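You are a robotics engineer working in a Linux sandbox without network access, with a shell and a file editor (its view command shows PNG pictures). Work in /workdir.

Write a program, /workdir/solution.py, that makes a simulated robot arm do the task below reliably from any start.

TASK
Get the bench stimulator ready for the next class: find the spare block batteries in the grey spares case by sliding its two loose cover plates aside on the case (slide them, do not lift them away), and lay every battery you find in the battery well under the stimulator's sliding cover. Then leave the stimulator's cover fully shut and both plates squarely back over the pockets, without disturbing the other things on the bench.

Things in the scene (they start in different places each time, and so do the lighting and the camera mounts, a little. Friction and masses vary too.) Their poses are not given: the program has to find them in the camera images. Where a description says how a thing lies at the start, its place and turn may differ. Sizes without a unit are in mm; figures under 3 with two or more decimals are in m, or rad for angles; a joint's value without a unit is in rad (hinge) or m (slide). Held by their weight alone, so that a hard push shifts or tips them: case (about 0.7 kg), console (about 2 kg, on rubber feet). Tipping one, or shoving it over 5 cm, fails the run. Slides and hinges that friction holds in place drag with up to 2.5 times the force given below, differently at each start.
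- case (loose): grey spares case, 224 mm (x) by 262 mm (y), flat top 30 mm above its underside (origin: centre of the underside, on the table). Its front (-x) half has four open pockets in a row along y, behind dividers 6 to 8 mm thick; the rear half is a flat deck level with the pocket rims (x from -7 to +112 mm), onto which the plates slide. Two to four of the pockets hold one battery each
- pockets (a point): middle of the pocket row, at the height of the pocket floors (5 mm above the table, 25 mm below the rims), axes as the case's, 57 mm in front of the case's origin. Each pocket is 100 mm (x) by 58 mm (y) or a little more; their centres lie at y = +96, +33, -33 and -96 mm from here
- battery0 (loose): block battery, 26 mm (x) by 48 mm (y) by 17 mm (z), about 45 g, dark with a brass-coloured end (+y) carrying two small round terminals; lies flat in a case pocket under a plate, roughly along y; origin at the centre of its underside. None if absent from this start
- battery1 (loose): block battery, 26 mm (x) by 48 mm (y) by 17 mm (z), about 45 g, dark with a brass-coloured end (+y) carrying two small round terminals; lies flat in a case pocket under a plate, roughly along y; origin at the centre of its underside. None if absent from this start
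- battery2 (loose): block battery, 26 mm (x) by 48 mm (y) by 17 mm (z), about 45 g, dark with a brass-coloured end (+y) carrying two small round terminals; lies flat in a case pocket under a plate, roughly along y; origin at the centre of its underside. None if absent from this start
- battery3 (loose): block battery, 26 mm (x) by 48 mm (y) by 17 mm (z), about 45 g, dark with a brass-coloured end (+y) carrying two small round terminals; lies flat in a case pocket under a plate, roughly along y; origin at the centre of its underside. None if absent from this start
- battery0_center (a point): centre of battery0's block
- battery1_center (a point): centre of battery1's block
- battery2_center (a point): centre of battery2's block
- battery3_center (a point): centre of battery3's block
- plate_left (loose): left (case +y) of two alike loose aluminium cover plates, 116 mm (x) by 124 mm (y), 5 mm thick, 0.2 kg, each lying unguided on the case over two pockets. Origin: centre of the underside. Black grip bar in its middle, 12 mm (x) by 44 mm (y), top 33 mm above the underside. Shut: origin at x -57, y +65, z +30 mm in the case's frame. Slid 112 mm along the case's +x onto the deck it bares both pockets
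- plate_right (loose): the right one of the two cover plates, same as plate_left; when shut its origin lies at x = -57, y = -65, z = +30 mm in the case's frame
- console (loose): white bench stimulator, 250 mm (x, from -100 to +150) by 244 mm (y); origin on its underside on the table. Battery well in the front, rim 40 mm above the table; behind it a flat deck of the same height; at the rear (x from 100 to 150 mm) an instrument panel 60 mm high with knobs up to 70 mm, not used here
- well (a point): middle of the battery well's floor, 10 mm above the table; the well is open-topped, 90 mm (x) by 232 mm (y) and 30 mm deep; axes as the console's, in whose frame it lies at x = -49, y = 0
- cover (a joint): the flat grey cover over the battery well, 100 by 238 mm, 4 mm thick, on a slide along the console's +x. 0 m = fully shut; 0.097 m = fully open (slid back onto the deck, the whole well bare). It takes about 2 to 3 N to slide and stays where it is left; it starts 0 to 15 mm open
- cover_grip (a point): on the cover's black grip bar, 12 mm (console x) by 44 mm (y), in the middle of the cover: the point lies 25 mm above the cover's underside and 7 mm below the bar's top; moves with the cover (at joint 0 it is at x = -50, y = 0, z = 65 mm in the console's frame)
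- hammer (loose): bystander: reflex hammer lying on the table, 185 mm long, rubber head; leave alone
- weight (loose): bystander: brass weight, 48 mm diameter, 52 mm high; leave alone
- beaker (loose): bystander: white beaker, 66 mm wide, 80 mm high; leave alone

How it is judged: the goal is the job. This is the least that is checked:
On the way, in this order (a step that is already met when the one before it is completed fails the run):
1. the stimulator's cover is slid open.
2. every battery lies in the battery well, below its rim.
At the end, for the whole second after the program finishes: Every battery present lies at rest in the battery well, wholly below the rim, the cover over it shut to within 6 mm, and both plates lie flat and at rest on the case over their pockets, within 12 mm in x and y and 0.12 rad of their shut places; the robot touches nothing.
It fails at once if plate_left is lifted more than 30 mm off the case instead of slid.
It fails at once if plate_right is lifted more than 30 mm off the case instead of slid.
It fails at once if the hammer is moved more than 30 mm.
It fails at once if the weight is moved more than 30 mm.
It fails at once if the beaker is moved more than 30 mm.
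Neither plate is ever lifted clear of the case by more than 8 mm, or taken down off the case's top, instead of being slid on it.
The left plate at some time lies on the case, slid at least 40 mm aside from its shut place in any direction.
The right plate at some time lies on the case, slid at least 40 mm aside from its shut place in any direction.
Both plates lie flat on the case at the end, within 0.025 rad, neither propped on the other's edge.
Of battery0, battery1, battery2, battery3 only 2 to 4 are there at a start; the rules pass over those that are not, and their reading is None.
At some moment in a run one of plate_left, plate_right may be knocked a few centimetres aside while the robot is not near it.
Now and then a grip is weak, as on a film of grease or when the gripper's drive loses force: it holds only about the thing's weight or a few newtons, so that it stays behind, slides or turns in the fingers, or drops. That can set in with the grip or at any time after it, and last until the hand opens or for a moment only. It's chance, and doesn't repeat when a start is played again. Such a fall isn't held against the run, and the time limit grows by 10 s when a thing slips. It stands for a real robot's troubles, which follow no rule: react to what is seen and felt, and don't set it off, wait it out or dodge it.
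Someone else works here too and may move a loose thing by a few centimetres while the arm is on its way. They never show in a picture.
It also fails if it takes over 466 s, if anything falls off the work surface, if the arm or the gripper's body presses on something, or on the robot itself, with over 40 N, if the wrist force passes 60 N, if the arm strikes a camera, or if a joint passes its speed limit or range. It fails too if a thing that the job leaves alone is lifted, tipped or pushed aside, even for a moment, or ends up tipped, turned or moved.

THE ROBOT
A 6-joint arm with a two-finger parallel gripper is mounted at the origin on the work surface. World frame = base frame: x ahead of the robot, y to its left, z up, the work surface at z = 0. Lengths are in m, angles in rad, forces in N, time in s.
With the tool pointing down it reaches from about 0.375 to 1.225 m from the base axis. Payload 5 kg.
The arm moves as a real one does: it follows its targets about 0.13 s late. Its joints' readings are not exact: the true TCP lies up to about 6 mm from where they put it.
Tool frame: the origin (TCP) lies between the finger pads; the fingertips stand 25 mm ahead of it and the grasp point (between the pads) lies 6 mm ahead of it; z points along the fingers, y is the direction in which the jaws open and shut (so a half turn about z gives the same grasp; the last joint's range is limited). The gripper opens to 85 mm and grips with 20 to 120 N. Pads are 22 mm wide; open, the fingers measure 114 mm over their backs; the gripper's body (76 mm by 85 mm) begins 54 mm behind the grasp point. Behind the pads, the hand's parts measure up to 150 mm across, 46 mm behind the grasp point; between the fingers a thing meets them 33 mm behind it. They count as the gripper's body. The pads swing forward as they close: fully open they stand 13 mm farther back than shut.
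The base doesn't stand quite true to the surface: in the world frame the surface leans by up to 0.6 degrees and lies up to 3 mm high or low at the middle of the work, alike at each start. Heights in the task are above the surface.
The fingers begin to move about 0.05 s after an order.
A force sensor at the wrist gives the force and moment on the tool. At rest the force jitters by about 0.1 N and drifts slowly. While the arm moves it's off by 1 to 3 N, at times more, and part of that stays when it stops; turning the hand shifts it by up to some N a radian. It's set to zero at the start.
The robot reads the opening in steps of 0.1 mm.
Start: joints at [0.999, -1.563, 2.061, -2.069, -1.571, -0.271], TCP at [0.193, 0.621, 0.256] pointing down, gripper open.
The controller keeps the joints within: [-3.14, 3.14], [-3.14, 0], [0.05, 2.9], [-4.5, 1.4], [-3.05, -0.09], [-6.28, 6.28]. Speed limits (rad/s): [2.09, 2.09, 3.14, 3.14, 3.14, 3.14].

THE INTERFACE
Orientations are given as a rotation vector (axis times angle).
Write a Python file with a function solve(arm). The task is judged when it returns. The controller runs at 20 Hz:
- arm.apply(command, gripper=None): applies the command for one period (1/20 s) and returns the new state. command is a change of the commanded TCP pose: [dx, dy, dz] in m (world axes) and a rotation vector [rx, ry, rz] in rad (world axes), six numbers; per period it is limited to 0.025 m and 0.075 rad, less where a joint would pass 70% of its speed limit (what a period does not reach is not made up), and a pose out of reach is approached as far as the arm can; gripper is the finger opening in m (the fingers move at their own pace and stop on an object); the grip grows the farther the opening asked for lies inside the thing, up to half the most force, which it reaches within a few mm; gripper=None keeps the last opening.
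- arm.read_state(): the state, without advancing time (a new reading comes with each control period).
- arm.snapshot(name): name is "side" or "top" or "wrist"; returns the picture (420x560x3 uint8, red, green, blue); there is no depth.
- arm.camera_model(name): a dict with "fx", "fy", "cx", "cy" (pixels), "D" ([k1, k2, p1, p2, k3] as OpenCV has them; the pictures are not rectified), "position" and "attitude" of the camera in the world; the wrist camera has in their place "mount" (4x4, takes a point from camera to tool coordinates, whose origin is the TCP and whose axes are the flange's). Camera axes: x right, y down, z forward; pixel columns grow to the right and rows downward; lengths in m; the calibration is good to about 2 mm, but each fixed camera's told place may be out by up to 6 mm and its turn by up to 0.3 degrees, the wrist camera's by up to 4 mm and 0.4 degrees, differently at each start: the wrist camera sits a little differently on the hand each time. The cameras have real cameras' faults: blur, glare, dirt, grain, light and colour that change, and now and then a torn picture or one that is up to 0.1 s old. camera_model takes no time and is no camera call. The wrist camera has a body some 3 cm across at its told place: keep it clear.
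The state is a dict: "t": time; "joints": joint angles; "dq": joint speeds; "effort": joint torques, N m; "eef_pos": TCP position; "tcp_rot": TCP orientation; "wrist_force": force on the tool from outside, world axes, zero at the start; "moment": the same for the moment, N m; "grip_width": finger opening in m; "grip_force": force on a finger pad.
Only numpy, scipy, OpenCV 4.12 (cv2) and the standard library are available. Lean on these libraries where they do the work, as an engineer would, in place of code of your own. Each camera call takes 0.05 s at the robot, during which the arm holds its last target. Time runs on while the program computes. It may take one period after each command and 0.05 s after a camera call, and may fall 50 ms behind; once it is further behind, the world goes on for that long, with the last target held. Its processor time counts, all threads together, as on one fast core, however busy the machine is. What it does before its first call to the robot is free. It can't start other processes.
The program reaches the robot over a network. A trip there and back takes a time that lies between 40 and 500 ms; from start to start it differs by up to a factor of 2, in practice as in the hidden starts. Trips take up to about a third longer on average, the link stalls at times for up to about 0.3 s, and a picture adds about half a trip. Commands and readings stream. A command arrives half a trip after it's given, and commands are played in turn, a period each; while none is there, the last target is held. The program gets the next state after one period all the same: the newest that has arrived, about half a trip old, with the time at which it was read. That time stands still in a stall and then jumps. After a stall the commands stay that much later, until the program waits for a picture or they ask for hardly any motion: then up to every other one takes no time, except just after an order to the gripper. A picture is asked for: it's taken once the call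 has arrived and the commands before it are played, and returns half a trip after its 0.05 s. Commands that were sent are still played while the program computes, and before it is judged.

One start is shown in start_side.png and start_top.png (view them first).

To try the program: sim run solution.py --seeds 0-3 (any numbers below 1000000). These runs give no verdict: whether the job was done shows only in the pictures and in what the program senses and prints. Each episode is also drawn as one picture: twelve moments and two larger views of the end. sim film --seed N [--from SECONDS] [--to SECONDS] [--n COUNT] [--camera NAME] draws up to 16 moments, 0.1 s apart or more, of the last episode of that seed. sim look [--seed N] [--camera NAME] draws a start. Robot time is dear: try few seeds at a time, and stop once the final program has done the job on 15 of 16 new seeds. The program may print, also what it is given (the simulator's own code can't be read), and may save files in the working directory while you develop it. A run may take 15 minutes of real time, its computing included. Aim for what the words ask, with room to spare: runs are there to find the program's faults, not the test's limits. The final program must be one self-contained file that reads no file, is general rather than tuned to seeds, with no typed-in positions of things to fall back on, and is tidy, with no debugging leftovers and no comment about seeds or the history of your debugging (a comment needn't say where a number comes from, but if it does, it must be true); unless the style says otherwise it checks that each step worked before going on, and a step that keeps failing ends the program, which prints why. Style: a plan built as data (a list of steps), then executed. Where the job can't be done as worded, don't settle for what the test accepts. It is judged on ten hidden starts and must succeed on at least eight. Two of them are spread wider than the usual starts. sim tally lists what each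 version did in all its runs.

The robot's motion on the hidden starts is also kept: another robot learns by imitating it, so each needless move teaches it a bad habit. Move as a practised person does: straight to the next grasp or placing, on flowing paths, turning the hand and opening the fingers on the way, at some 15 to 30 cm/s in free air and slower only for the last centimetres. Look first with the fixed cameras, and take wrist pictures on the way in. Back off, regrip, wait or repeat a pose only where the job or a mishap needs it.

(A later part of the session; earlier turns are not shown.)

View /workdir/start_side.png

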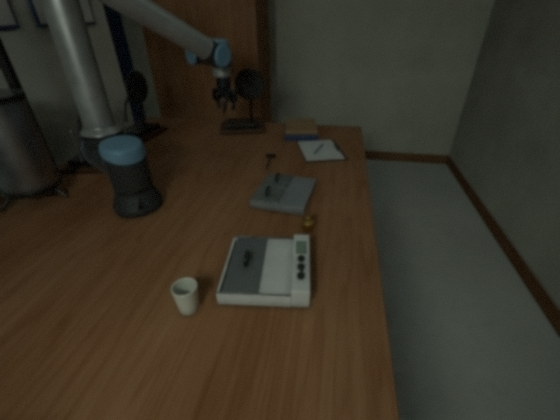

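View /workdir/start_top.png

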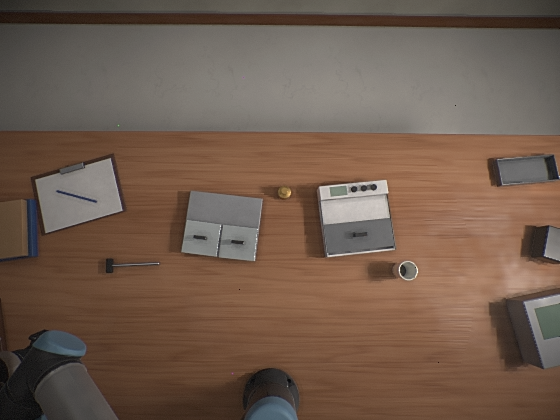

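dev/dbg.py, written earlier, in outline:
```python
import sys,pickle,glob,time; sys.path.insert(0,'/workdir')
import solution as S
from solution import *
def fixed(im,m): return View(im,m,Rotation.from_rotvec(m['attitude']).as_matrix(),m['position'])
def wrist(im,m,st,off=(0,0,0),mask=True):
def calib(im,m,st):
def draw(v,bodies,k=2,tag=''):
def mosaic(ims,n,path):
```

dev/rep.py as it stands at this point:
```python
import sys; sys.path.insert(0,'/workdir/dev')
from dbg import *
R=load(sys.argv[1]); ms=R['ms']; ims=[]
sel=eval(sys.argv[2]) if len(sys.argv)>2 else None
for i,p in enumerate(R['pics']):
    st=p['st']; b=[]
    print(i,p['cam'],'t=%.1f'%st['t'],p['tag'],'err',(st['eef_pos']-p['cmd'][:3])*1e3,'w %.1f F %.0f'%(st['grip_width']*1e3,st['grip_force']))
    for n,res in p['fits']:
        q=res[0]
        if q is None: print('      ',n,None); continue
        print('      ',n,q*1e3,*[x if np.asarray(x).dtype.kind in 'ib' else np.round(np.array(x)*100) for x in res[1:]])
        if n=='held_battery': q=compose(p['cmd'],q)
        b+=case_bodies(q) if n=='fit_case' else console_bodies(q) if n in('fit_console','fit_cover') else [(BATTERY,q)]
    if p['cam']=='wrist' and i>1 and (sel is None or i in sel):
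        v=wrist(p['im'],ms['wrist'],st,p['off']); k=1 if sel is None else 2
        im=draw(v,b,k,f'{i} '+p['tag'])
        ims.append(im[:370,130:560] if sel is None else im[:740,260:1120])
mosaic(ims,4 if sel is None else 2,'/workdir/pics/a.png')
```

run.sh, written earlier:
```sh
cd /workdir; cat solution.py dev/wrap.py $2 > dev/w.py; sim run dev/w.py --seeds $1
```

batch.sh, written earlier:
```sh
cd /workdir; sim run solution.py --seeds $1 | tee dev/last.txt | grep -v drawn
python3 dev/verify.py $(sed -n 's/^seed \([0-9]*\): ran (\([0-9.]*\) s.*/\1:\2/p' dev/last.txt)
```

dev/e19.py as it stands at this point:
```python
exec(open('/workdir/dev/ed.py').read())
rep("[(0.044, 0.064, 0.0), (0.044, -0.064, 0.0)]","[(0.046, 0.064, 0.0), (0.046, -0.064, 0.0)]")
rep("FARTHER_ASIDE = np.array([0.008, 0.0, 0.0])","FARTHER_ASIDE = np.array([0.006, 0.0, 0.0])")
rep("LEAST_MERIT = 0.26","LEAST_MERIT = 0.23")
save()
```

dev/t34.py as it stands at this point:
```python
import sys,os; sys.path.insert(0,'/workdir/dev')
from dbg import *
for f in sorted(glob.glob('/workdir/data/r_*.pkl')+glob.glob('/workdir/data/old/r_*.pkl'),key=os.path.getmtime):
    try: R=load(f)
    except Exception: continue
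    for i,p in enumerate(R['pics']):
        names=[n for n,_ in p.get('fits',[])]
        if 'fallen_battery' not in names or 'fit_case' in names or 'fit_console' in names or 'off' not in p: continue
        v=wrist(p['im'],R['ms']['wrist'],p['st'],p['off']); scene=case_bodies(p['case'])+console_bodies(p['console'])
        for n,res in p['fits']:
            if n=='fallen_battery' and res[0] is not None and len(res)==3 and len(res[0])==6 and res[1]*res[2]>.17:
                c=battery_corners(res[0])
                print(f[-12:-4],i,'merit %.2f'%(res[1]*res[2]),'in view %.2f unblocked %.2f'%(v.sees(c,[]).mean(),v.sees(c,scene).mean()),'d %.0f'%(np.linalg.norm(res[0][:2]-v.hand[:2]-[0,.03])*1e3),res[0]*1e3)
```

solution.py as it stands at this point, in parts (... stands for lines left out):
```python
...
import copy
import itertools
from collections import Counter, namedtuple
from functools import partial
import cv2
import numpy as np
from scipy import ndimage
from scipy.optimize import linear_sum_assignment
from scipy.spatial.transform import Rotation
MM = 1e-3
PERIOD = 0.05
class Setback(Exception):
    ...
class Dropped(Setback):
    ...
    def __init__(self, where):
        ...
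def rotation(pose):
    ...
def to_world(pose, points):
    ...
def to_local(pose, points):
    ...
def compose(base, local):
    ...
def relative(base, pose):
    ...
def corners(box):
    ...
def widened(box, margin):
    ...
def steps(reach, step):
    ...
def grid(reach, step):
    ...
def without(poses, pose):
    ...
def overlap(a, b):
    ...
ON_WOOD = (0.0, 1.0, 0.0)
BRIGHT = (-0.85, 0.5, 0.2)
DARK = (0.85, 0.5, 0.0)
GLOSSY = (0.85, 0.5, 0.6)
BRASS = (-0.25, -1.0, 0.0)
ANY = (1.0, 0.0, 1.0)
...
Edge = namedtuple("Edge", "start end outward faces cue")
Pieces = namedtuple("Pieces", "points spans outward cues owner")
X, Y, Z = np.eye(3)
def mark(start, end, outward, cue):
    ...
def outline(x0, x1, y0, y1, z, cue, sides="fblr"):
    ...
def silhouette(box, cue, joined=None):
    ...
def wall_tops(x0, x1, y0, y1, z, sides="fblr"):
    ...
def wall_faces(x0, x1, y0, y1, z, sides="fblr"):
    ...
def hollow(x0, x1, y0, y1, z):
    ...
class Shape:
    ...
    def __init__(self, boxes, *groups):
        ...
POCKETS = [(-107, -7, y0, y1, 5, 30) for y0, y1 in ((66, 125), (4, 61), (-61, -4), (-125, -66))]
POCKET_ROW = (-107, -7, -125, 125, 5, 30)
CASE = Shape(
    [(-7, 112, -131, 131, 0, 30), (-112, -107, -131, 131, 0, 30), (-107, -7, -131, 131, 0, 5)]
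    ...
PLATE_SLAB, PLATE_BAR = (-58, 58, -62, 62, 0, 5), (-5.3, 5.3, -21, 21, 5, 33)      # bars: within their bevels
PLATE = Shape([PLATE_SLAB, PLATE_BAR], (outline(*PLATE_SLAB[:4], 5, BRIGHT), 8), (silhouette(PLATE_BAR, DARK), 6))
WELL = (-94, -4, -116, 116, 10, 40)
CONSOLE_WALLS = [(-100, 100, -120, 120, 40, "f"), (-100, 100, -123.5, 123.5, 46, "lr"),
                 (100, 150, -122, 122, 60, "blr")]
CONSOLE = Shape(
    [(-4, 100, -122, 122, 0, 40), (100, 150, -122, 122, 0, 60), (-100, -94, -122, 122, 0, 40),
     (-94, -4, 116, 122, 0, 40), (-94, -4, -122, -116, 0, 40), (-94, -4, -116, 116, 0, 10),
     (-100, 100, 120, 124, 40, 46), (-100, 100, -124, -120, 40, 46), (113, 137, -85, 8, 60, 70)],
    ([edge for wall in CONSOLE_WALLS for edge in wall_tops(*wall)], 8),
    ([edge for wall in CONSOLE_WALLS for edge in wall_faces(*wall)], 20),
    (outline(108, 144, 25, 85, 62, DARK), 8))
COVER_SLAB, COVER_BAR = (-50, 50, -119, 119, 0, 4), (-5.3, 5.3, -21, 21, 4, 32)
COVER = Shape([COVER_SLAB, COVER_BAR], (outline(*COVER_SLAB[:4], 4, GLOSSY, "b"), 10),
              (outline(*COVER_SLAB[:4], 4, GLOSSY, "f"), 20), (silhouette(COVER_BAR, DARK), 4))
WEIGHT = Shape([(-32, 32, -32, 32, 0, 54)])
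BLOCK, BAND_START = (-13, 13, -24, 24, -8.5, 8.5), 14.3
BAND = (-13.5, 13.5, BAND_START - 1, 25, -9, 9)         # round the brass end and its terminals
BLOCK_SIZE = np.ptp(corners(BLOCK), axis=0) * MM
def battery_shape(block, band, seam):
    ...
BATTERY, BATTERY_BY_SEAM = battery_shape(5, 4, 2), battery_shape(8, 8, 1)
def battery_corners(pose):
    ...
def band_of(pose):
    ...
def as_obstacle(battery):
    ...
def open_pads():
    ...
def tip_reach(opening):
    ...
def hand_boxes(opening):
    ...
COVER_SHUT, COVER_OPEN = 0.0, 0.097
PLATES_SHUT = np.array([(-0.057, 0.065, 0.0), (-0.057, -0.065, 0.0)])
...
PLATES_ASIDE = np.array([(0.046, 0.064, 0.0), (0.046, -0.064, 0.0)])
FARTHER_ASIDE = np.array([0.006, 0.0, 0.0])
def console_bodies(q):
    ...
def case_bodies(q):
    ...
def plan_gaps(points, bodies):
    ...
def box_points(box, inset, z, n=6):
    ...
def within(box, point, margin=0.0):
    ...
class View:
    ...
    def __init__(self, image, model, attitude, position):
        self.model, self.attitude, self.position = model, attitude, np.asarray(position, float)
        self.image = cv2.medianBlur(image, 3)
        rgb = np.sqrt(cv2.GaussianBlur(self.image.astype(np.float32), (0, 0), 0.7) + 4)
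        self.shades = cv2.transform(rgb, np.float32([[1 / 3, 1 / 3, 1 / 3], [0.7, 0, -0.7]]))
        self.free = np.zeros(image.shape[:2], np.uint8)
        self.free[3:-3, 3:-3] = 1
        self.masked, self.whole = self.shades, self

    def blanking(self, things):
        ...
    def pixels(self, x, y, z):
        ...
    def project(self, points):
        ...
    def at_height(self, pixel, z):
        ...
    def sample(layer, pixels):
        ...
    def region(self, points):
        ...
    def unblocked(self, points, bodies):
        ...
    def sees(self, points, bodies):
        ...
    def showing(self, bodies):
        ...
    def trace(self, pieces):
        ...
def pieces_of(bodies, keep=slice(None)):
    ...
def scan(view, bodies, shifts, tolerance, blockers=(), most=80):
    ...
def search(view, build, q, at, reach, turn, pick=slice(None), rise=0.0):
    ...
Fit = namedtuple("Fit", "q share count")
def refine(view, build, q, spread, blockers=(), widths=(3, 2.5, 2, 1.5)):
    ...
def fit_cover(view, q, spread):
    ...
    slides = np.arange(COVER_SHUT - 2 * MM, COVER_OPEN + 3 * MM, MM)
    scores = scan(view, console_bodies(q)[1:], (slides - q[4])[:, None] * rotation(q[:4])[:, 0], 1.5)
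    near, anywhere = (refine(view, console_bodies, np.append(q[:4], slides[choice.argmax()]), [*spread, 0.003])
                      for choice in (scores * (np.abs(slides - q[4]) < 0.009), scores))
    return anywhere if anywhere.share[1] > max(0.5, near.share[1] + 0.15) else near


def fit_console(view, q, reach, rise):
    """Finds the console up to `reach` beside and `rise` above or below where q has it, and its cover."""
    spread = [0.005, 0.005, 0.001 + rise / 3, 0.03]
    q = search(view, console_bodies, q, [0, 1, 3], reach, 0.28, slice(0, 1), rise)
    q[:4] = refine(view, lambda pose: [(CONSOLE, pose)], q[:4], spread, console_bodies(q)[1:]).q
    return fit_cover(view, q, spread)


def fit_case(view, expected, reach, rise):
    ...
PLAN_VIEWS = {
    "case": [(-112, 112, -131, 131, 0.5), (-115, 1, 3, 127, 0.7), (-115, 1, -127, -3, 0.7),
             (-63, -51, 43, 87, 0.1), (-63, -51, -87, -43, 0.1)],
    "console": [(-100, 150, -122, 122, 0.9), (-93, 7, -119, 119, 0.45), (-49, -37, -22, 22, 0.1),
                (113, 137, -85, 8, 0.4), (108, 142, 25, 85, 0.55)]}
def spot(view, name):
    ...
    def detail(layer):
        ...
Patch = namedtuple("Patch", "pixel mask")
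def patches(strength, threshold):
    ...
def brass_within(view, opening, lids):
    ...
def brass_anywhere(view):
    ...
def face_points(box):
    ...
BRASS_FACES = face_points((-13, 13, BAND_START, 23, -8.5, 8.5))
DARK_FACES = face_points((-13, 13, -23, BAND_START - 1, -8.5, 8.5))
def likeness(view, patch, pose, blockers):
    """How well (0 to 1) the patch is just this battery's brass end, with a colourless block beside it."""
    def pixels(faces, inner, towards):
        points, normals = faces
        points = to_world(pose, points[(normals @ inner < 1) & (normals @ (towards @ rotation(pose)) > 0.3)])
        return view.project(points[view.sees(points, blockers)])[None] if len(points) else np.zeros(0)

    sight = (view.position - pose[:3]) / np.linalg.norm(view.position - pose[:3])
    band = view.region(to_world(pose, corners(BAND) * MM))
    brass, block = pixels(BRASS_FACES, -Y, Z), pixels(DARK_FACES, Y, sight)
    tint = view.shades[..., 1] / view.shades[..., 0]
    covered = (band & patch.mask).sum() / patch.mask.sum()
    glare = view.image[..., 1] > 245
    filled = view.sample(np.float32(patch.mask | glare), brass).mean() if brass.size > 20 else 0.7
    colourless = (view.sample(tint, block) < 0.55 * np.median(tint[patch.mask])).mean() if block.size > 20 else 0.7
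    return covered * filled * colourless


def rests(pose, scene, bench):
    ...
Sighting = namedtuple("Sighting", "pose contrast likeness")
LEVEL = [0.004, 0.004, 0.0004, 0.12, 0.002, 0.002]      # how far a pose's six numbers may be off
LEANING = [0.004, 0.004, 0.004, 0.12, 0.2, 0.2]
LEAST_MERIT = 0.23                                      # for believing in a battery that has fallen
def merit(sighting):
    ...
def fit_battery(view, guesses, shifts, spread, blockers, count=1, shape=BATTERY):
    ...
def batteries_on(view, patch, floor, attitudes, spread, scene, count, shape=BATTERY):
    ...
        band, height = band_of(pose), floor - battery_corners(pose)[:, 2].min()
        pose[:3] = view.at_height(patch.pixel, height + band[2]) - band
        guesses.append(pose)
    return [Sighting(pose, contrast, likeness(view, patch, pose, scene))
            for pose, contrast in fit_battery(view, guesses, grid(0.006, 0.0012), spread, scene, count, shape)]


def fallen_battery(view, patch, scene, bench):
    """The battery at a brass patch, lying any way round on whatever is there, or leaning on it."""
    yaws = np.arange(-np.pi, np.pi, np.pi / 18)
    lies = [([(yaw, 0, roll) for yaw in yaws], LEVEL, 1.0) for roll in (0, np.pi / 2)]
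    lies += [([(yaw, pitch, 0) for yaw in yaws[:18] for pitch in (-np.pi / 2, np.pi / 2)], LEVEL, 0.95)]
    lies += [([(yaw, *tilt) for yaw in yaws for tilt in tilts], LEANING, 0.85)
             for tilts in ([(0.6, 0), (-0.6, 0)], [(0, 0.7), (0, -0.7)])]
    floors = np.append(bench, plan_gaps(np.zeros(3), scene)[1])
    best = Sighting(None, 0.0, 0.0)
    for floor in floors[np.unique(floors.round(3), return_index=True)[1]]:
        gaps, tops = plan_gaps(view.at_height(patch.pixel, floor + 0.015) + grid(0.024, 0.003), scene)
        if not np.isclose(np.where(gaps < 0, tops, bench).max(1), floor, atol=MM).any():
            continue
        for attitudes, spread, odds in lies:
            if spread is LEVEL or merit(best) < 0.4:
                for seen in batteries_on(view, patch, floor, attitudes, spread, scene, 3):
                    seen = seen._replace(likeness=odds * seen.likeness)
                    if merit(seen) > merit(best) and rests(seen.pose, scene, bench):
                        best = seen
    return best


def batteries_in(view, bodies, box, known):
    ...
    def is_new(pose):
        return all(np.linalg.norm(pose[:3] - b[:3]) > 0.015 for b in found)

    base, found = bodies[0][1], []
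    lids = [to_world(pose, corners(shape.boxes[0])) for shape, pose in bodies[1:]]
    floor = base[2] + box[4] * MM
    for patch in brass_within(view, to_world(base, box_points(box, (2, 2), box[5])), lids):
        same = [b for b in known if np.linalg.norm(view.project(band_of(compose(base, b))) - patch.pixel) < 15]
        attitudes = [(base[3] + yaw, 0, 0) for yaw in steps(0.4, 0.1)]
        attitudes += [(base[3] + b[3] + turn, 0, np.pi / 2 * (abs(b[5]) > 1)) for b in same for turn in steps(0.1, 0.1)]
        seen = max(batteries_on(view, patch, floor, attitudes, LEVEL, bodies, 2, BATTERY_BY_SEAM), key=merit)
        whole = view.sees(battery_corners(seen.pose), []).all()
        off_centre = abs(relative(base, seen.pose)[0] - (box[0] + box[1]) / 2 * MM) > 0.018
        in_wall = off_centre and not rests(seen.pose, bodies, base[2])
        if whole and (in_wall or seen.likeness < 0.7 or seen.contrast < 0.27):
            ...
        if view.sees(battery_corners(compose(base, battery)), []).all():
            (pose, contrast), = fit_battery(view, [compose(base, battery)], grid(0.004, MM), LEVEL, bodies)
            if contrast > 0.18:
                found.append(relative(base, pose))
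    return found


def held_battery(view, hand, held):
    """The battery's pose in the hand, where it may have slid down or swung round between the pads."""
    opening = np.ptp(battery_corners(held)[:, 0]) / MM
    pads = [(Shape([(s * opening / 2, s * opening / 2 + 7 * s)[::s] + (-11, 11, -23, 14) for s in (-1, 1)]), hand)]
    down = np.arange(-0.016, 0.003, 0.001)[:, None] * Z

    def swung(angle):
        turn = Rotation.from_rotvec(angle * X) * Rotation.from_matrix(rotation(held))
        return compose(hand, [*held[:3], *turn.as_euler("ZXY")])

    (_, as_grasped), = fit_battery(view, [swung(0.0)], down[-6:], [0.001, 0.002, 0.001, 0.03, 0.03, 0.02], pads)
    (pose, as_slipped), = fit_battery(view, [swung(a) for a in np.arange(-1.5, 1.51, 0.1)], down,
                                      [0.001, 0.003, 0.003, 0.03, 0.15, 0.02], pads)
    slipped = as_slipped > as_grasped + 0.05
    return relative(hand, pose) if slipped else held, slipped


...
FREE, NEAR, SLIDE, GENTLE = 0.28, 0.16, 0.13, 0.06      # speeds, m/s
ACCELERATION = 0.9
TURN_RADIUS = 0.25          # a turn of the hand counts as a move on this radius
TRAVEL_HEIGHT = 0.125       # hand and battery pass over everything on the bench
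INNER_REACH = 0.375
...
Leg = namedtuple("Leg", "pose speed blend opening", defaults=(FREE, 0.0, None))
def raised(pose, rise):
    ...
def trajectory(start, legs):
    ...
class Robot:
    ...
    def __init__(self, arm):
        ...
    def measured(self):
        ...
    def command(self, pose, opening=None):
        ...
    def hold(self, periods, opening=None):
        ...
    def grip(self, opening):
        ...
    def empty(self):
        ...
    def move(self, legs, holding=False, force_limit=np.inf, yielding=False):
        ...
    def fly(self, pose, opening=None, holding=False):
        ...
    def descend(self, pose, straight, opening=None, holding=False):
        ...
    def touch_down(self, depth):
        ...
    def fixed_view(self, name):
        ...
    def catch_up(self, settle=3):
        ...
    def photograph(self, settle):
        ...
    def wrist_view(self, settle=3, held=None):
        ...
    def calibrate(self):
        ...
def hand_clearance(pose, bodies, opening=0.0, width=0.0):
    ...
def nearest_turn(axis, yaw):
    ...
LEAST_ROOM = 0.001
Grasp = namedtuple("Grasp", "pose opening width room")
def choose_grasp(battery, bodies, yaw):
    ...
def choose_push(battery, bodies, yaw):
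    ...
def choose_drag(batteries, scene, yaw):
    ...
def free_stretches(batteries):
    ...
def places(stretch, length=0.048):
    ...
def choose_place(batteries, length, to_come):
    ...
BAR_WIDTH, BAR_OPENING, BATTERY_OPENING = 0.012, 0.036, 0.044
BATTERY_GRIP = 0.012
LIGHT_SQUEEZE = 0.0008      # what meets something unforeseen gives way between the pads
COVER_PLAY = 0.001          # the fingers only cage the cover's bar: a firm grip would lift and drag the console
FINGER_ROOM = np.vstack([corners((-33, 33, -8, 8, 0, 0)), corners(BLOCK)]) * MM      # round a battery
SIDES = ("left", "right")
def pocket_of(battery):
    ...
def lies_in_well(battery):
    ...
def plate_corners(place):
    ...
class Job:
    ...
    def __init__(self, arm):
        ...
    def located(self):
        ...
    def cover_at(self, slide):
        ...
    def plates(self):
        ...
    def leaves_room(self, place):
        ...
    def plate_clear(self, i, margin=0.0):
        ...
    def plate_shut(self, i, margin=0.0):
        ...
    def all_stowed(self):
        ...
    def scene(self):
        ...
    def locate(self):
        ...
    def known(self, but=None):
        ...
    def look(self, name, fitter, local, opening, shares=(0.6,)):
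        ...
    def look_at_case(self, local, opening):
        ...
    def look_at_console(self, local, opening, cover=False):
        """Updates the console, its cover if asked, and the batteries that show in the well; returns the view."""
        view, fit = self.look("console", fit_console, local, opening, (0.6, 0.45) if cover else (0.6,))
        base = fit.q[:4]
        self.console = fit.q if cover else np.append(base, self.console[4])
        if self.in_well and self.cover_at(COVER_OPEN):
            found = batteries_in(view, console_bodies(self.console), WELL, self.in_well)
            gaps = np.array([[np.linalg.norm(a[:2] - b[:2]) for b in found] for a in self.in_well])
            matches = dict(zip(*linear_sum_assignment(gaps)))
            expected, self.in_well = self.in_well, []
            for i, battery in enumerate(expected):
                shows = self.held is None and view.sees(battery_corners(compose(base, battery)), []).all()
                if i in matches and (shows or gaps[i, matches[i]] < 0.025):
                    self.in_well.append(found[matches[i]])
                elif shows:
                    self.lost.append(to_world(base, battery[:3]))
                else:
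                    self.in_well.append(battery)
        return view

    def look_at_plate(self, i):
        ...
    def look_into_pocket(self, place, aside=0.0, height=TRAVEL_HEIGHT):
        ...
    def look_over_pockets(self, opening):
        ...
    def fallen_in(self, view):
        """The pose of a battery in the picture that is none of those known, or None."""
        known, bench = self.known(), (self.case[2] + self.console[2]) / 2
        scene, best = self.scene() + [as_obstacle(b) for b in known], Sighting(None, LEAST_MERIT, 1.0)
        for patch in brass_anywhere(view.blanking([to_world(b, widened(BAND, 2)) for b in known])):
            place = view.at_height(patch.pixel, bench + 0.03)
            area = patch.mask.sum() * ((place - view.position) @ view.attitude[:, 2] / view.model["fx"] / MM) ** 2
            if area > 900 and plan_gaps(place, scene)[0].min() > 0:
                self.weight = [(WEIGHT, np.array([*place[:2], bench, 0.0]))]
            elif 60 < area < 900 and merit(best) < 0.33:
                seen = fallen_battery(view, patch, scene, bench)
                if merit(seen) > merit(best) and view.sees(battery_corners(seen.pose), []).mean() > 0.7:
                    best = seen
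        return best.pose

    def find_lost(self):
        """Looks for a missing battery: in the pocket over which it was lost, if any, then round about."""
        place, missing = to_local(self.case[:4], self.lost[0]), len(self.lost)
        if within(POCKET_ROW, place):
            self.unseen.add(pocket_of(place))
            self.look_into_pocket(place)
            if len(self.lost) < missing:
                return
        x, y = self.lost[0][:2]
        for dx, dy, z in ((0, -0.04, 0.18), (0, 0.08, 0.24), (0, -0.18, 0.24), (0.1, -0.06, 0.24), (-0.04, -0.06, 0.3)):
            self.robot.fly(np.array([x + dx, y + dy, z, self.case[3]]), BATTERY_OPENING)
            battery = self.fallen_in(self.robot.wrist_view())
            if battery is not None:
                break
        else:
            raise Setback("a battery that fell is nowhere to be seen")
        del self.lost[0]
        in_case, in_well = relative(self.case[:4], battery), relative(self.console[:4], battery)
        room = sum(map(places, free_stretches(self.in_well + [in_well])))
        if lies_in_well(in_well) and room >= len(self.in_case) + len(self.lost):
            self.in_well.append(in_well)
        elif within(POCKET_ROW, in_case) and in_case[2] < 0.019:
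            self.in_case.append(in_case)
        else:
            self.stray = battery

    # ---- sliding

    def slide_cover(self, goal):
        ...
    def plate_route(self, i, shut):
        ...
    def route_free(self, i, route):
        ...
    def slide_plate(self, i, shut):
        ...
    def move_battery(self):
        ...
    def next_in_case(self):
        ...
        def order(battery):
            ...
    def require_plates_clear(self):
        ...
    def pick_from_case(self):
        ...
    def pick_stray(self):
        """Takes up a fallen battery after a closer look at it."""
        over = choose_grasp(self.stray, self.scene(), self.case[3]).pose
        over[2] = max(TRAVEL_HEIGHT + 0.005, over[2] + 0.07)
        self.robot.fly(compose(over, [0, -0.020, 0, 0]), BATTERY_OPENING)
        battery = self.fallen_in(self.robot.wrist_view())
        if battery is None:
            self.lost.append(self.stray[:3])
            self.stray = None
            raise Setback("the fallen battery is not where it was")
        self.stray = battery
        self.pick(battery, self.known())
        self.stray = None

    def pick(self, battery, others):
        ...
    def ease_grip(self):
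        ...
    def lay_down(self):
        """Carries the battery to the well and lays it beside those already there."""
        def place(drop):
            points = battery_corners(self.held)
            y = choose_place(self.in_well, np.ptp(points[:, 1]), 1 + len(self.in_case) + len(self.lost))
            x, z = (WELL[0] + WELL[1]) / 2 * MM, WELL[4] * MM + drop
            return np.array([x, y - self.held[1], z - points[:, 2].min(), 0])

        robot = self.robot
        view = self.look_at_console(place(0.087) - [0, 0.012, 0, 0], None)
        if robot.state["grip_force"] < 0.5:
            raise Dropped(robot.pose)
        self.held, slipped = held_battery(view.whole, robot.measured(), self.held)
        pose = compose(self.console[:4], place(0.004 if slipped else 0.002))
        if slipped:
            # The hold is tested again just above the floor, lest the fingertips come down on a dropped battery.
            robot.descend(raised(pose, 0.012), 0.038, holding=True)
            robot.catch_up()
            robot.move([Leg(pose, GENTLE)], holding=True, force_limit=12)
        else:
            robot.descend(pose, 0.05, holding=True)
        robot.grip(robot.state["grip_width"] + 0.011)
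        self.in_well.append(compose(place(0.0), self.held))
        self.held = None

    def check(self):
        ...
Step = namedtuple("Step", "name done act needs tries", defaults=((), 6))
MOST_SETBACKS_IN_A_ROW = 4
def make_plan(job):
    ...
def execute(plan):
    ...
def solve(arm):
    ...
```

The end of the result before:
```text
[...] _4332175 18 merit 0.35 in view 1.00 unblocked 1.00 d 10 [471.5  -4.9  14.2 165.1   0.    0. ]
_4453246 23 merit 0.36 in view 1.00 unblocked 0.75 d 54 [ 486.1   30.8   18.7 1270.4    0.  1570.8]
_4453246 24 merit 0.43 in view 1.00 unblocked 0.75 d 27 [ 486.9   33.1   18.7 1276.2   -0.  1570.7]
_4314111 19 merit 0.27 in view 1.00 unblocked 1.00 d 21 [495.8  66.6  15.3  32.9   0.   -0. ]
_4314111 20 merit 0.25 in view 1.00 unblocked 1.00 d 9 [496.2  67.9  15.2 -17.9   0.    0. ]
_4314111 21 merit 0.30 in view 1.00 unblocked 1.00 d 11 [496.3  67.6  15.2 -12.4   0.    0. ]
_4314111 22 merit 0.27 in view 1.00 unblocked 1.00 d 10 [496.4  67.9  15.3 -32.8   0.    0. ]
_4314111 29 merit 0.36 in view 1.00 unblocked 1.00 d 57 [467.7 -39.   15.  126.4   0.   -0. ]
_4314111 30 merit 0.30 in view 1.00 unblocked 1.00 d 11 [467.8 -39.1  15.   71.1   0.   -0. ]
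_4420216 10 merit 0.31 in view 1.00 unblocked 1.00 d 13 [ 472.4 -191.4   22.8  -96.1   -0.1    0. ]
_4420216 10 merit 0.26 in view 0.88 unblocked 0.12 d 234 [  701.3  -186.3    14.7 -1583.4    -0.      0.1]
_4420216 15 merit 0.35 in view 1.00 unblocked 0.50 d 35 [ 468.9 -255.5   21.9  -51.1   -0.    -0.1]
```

```bash
cd /workdir && cp solution.py dev/prev.py && cp solution.py dev/v21.py && python3 - <<'E'
s=open('solution.py').read()
def rep(a,b):
    global s
    assert s.count(a)==1,a
    s=s.replace(a,b)
rep('''        self.free = np.zeros(image.shape[:2], np.uint8)
''','''        self.glare = self.image[..., 1] > 245
        self.free = np.zeros(image.shape[:2], np.uint8)
''')
rep('''    glare = view.image[..., 1] > 245
    filled = view.sample(np.float32(patch.mask | glare), brass)''','''    filled = view.sample(np.float32(patch.mask | view.glare), brass)''')
rep('''    opening = np.ptp(battery_corners(held)[:, 0]) / MM
''','''    top = box_points((-7, 7, -15, 15), (0, 0), 0) + [0, held[1], battery_corners(held)[:, 2].max()]
    if view.sample(np.float32(view.glare), view.project(to_world(hand, top))[None]).mean() > 0.75:
        return held, False      # a top that mirrors the lamp is still level, and its edges mislead
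    opening = np.ptp(battery_corners(held)[:, 0]) / MM
''')
rep('as_slipped > as_grasped + 0.05','as_slipped > as_grasped + 0.07')
rep('''                if merit(seen) > merit(best) and view.sees(battery_corners(seen.pose), []).mean() > 0.7:
                    best = seen
''','''                if merit(seen) > merit(best):
                    points = battery_corners(seen.pose)
                    if view.sees(points, []).mean() > 0.7 and view.sees(points, scene).mean() > 0.4:
                        best = seen
''')
rep('''        """Takes up a fallen battery after a closer look at it."""''','''        """Looks closely at a fallen battery and takes it up if it lies under the hand."""''')
rep('''        self.stray = battery
        self.pick(battery, self.known())
        self.stray = None
''','''        self.stray = battery
        if np.linalg.norm(battery[:2] - over[:2]) < 0.05:
            self.pick(battery, self.known())
            self.stray = None
''')
rep('''        self.in_well.append(compose(place(0.0), self.held))
        self.held = None
''','''        laid, self.held = compose(place(0.0), self.held), None
        if lies_in_well(laid):
            self.in_well.append(laid)
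        else:       # it was let go tilted and may have settled any way
            self.lost.append(to_world(self.console[:4], laid[:3]))
''')
open('solution.py','w').write(s)
E
awk 'length>120' solution.py; python3 -m pyflakes solution.py 2>/dev/null
cat > dev/t35.py <<'E'
import sys,os; sys.path.insert(0,'/workdir/dev')
from dbg import *
import prev
cv2.setNumThreads(1)
for f in sorted(glob.glob('/workdir/data/r_*.pkl'))[int(sys.argv[1])::4]:
    R=load(f); n=0
    for i,p in enumerate(R['pics']):
        names=[n for n,_ in p.get('fits',[])]
        if 'off' not in p or p['cam']!='wrist': continue
        v=wrist(p['im'],R['ms']['wrist'],p['st'],p['off'])
        if 'held_battery' in names:
            res=[r for k,r in p['fits'] if k=='held_battery'][0]
            if len(res)==2:
                h=res[0] if not res[1] else np.array([0,0,-.019,0,0,0.])
                if held_battery(v.whole,v.hand,h)[1]: print(f[-12:],i,'SLIP')
        elif 'fallen_battery' in names and 'fit_case' not in names and 'fit_console' not in names:
            out=[]
            for M in (prev,S):
                job=M.Job.__new__(M.Job); job.case=p['case']; job.console=p['console']; job.weight=[]
                job.in_case=[relative(p['case'][:4],b) for b in p['known']]; job.in_well=[]
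                out.append(job.fallen_in(v))
            if (out[0] is None)!=(out[1] is None) or out[0] is not None and np.abs(out[0]-out[1]).max()>1e-6: print(f[-12:],i,'differs',out)
            n+=1
    print(f[-12:],'ok',n)
E
for k in 0 1 2 3; do python3 dev/t35.py $k & done; wait
```

```text
_4211540.pkl ok 0
_4305771.pkl ok 2
_4392581.pkl ok 3
_4424102.pkl ok 0
_4515110.pkl ok 0
_4556312.pkl ok 2
_4576833.pkl ok 0
_4272203.pkl ok 0
_4332175.pkl ok 4
_4420216.pkl ok 2
_4513760.pkl ok 0
_4539531.pkl ok 1
_4565189.pkl ok 0
_4241777.pkl ok 0
_4306010.pkl ok 0
_4403216.pkl ok 0
_4453246.pkl ok 4
_4520399.pkl ok 0
_4561944.pkl ok 0
_4270849.pkl ok 1
_4314111.pkl ok 6
_4416858.pkl ok 0
_4508236.pkl ok 2
_4532411.pkl ok 0
_4564713.pkl ok 4
```

```bash
cd /workdir && md5sum solution.py && bash dev/batch.sh 120,124-126
```

View /workdir/pics/a.png

```text
57211d1580d90229e82ca7e3684dd00f  solution.py
seed 120: ran (67.85 s, 4.52 s of it while the program computed)
  peaks (forces smoothed over 0.04 s; joint_speed as a share of its limit): {'wrist_N': 9.92, 'joint_speed': 0.37}
  printed:
    Done: 2 batteries in the well, the cover and both plates shut.
seed 124: ran (73.63 s, 3.59 s of it while the program computed)
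  peaks (forces smoothed over 0.04 s; joint_speed as a share of its limit): {'wrist_N': 9.63, 'joint_speed': 0.24}; upsets: ['plate_right knocked at 33.5 s']
  printed:
    Setback in 'lay the batteries in the well': a plate is in the way.
    Setback in 'lay the batteries in the well': a plate is in the way.
    Done: 2 batteries in the well, the cover and both plates shut.
seed 125: ran (83.14 s, 4.14 s of it while the program computed)
  peaks (forces smoothed over 0.04 s; joint_speed as a share of its limit): {'wrist_N': 10.68, 'joint_speed': 0.33}; upsets: ['console was moved 32 mm at 4.7 s']
  printed:
    Setback in 'lay the batteries in the well': the fingers lost their hold.
    Done: 4 batteries in the well, the cover and both plates shut.
seed 126: ran (89.63 s, 5.82 s of it while the program computed)
  peaks (forces smoothed over 0.04 s; joint_speed as a share of its limit): {'wrist_N': 45.82, 'joint_speed': 0.32}; upsets: ['console was moved 18 mm at 5.1 s', 'plate_left knocked at 23.2 s']
  printed:
    Setback in 'lay the batteries in the well': a plate is in the way.
    Done: 4 batteries in the well, the cover and both plates shut.
4 run
```

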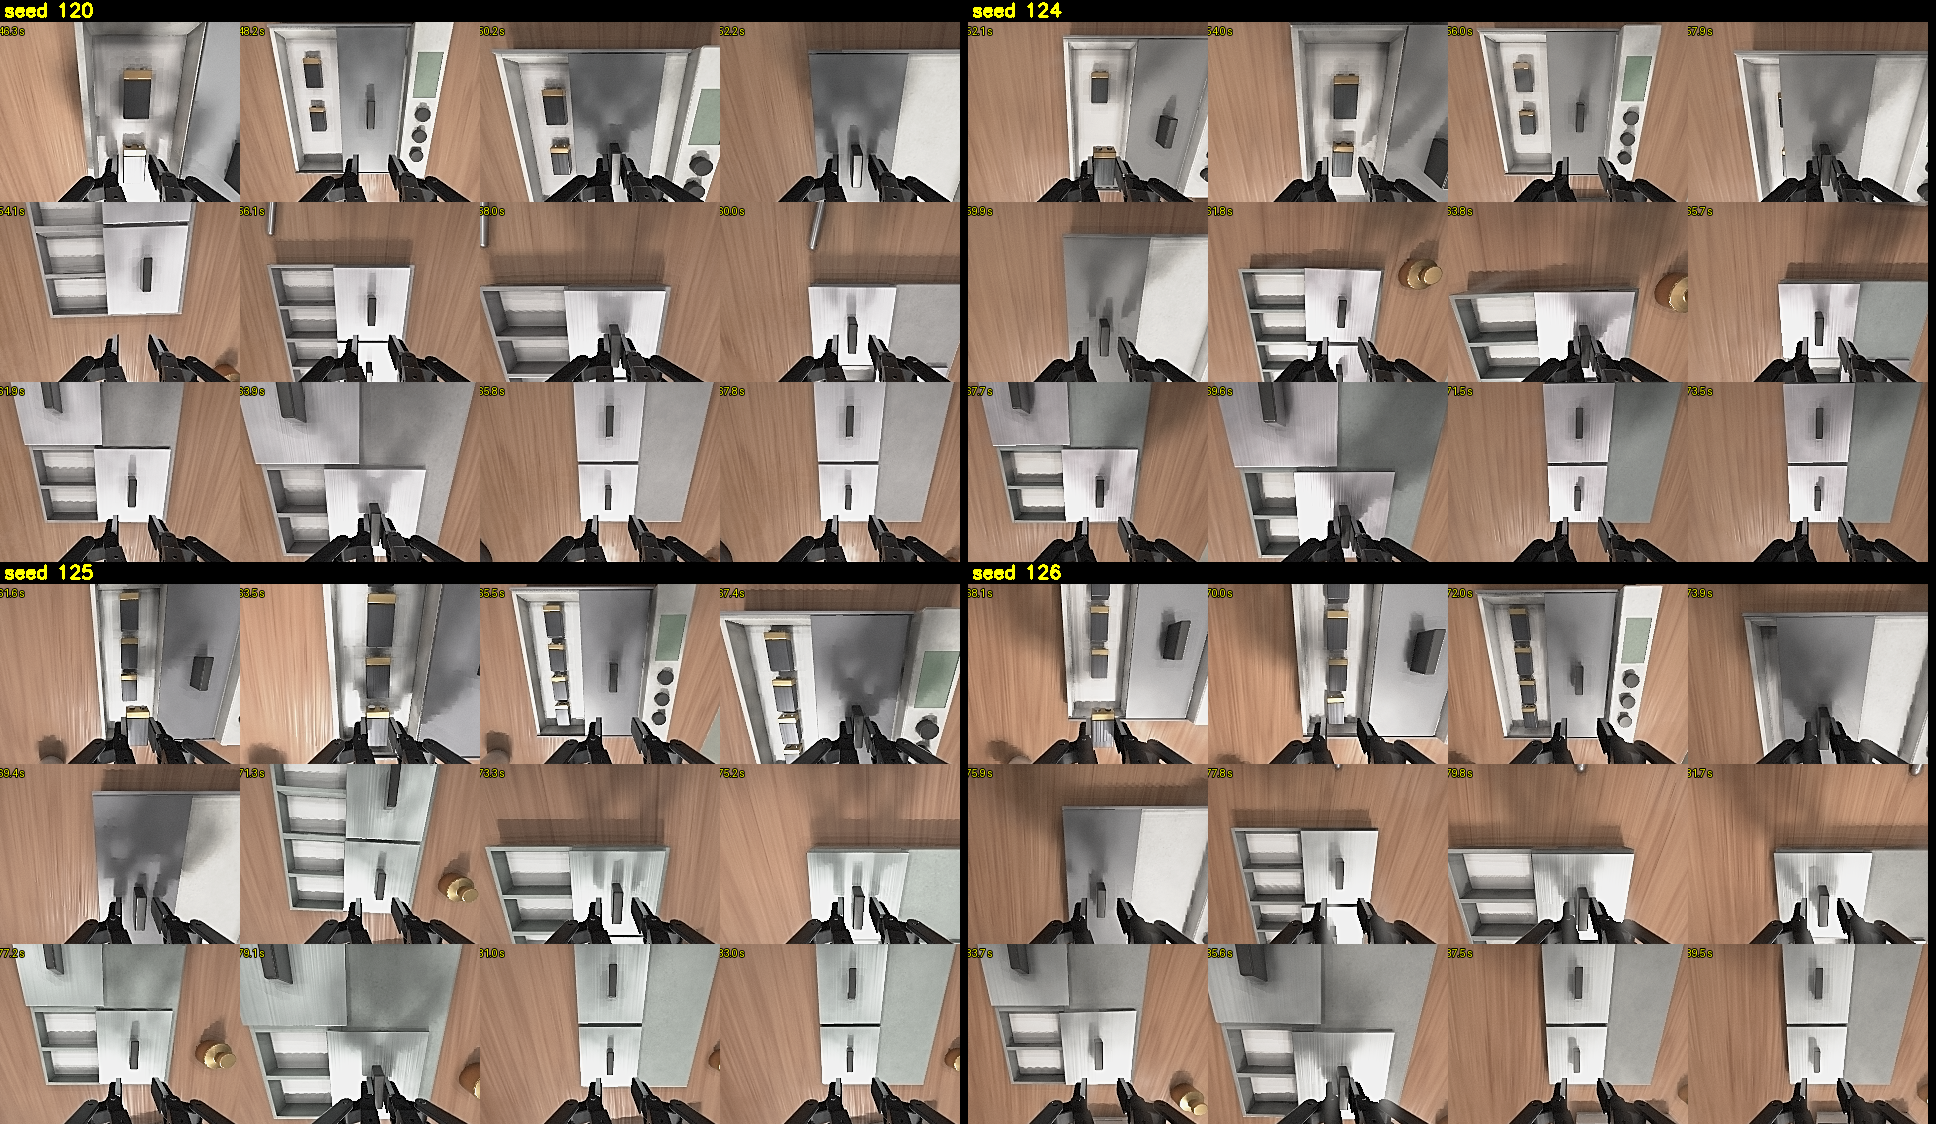

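```bash
cd /workdir && a=$(sim film --seed 126 --from 21 --to 37 --n 16 --camera wrist | sed 's/picture: //'); b=$(sim film --seed 126 --from 38 --to 71 --n 16 --camera wrist| sed 's/picture: //'); python3 -c "
import cv2,numpy as np
cv2.imwrite('pics/a.png',np.vstack([cv2.imread('$a'),cv2.imread('$b')]))"; sim run --help | head -30
```

View /workdir/pics/a.png

```text
usage: sim run [-h] [--seeds SEEDS] [--film] program

positional arguments:
  program

options:
  -h, --help     show this help message and exit
  --seeds SEEDS
  --film
```

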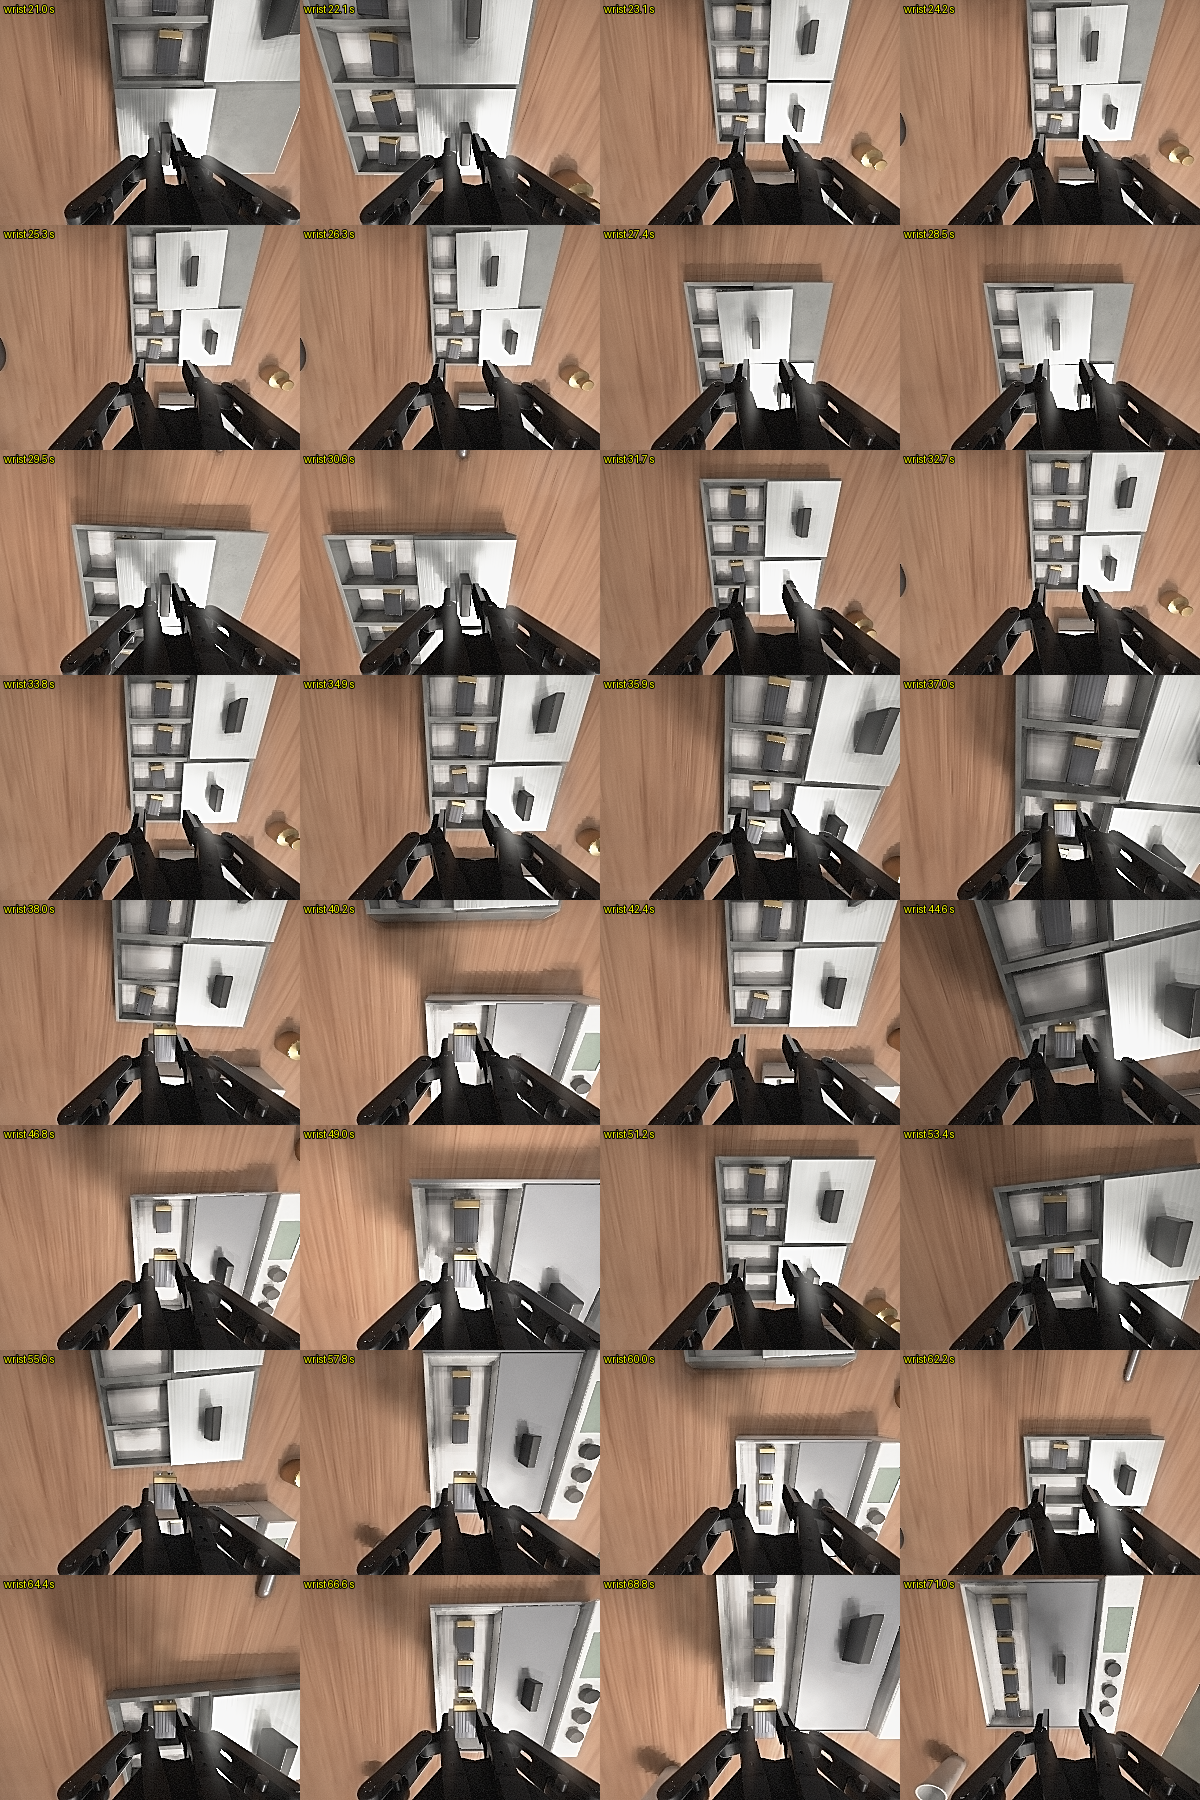

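```bash
cd /workdir && bash dev/run.sh 126; cat > dev/t36.py <<'E'
import sys,os; sys.path.insert(0,'/workdir/dev')
from dbg import *
for f in sorted(glob.glob('/workdir/data/r_*.pkl'),key=os.path.getmtime):
    R=load(f); last=-9; L=R['log']
    for k,(c,g,s) in enumerate(L):
        F=np.linalg.norm(s['wrist_force'])
        if F>15 and s['t']>last+.5:
            last=s['t']; W=[x[2] for x in L[k:k+10]]; m=max(W,key=lambda s:np.linalg.norm(s['wrist_force']))
            print(f[-11:-4],'%.2f'%m['t'],m['eef_pos']*1e3,m['wrist_force'],'n',sum(np.linalg.norm(w['wrist_force'])>15 for w in W),'w %.1f->%.1f'%(L[k-1][2]['grip_width']*1e3,m['grip_width']*1e3),'g %.0f'%m['grip_force'])
E
python3 dev/t36.py
```

```text
seed 126: ran (89.26 s, 5.1 s of it while the program computed)
  peaks (forces smoothed over 0.04 s; joint_speed as a share of its limit): {'wrist_N': 9.87, 'joint_speed': 0.32}; upsets: ['console was moved 18 mm at 5.2 s', 'plate_left knocked at 23.1 s']
  printed:
    0.0 key 4364608
    23.7 Setback in 'lay the batteries in the well': a plate is in the way.
    87.5 Done: 4 batteries in the well, the cover and both plates shut.
    87.5 cover 0.0 plates [-1.   0.1  8.4 -0.4  0.2  6.5] well [[-50, 83, 18, 18], [-50, 26, 18, 27], [-50, -30, 18, 42], [-49, -85, 18, 50]]
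seed 126 drawn, picture: /workdir/pics/film_76_126.png
1 run
4564713 25.58 [578.4 158.1  38.6] [-9.6 -0.6 33.3] n 1 w 29.5->24.9 g 45
4564713 36.65 [523.1 -97.3 140.9] [ 4.1 13.3  9.2] n 6 w 28.2->28.2 g 148
4392581 37.95 [567.5 345.6  48.1] [-9.4 -3.3 17.5] n 3 w 48.1->46.7 g 59
4508236 44.44 [ 562.9 -379.8   36. ] [-3.1  5.6 26. ] n 1 w 32.4->25.3 g 23
4272203 25.20 [561.9  52.6  38.4] [-7.6  0.8 29.2] n 1 w 26.4->24.5 g 57
4561944 33.26 [515.8 101.8  40. ] [-0.7 -0.8 15.5] n 1 w 30.7->24.3 g 60
4332175 57.83 [462.7 320.3  39.7] [-3.1 -2.3 22.8] n 1 w 32.4->25.3 g 22
4513760 58.63 [639.5 322.3  40.9] [-7.  -2.9 27.3] n 2 w 31.7->24.6 g 50
4453246 93.75 [489.   39.8  35.2] [-12.1   2.4  41.6] n 1 w 53.4->47.2 g 40
4565189 42.72 [ 560.4 -263.7   37.2] [-3.3  4.1 24.1] n 1 w 32.4->25.3 g 22
4420216 30.07 [408.3 179.   40.6] [-9.2 -1.  33.9] n 1 w 32.0->24.8 g 42
```

```bash
cd /workdir && for k in 4332175 4453246 4508236 4564713; do python3 dev/rep.py $k | grep -B3 held_battery | grep wrist; done; cat > dev/press.py <<'E'
_N=[0]
def _ease(self):
    width = BLOCK_SIZE[np.abs(BLOCK_SIZE - self.robot.state["grip_width"]).argmin()]
    self.robot.hold(1, width - [0.0008,0.0005,0.0005][_N[0]])
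Job.ease_grip=_ease
def held_battery(view,hand,held):
    d=[0.006,0.006,0.011][_N[0]]; _N[0]+=1; print('INJECT',d)
    return held+[0,0,d,0,0,0],False
_mb=Job.move_battery
def _move(self):
    if _N[0]==3 and self.held is None: raise SystemExit
    _N[0]=min(_N[0],2); _mb(self)
Job.move_battery=_move
E
bash dev/run.sh 125 dev/press.py; python3 dev/t36.py | tail -5
```

```text
10 wrist t=32.9 lay the batteries in the well err [-0.  0. -0.] w 25.3 F 26
14 wrist t=50.5 lay the batteries in the well err [-0. -0. -0.] w 25.3 F 26
10 wrist t=36.6 lay the batteries in the well err [-0. -0. -0.] w 24.5 F 60
14 wrist t=56.1 lay the batteries in the well err [-0. -0. -0.] w 24.5 F 60
10 wrist t=37.6 lay the batteries in the well err [-0.  0. -0.] w 26.2 F 59
seed 125: stopped at 30.06 s: the force at the wrist passed 60 N (30.06 s, 1.82 s of it while the program computed)
  peaks (forces smoothed over 0.04 s; joint_speed as a share of its limit): {'wrist_N': 62.12, 'joint_speed': 0.33}; upsets: ['console was moved 32 mm at 4.8 s']
  printed:
    0.0 key 4309297
    28.6 INJECT 0.006
    29.8 cover 96.2 plates [103.3  -0.6  -0.1 101.6   1.    0.9] well []
seed 125 drawn, picture: /workdir/pics/film_77_125.png
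1 run
4332175 57.83 [462.7 320.3  39.7] [-3.1 -2.3 22.8] n 1 w 32.4->25.3 g 22
4513760 58.63 [639.5 322.3  40.9] [-7.  -2.9 27.3] n 2 w 31.7->24.6 g 50
4453246 93.75 [489.   39.8  35.2] [-12.1   2.4  41.6] n 1 w 53.4->47.2 g 40
4565189 42.72 [ 560.4 -263.7   37.2] [-3.3  4.1 24.1] n 1 w 32.4->25.3 g 22
4420216 30.07 [408.3 179.   40.6] [-9.2 -1.  33.9] n 1 w 32.0->24.8 g 42
```

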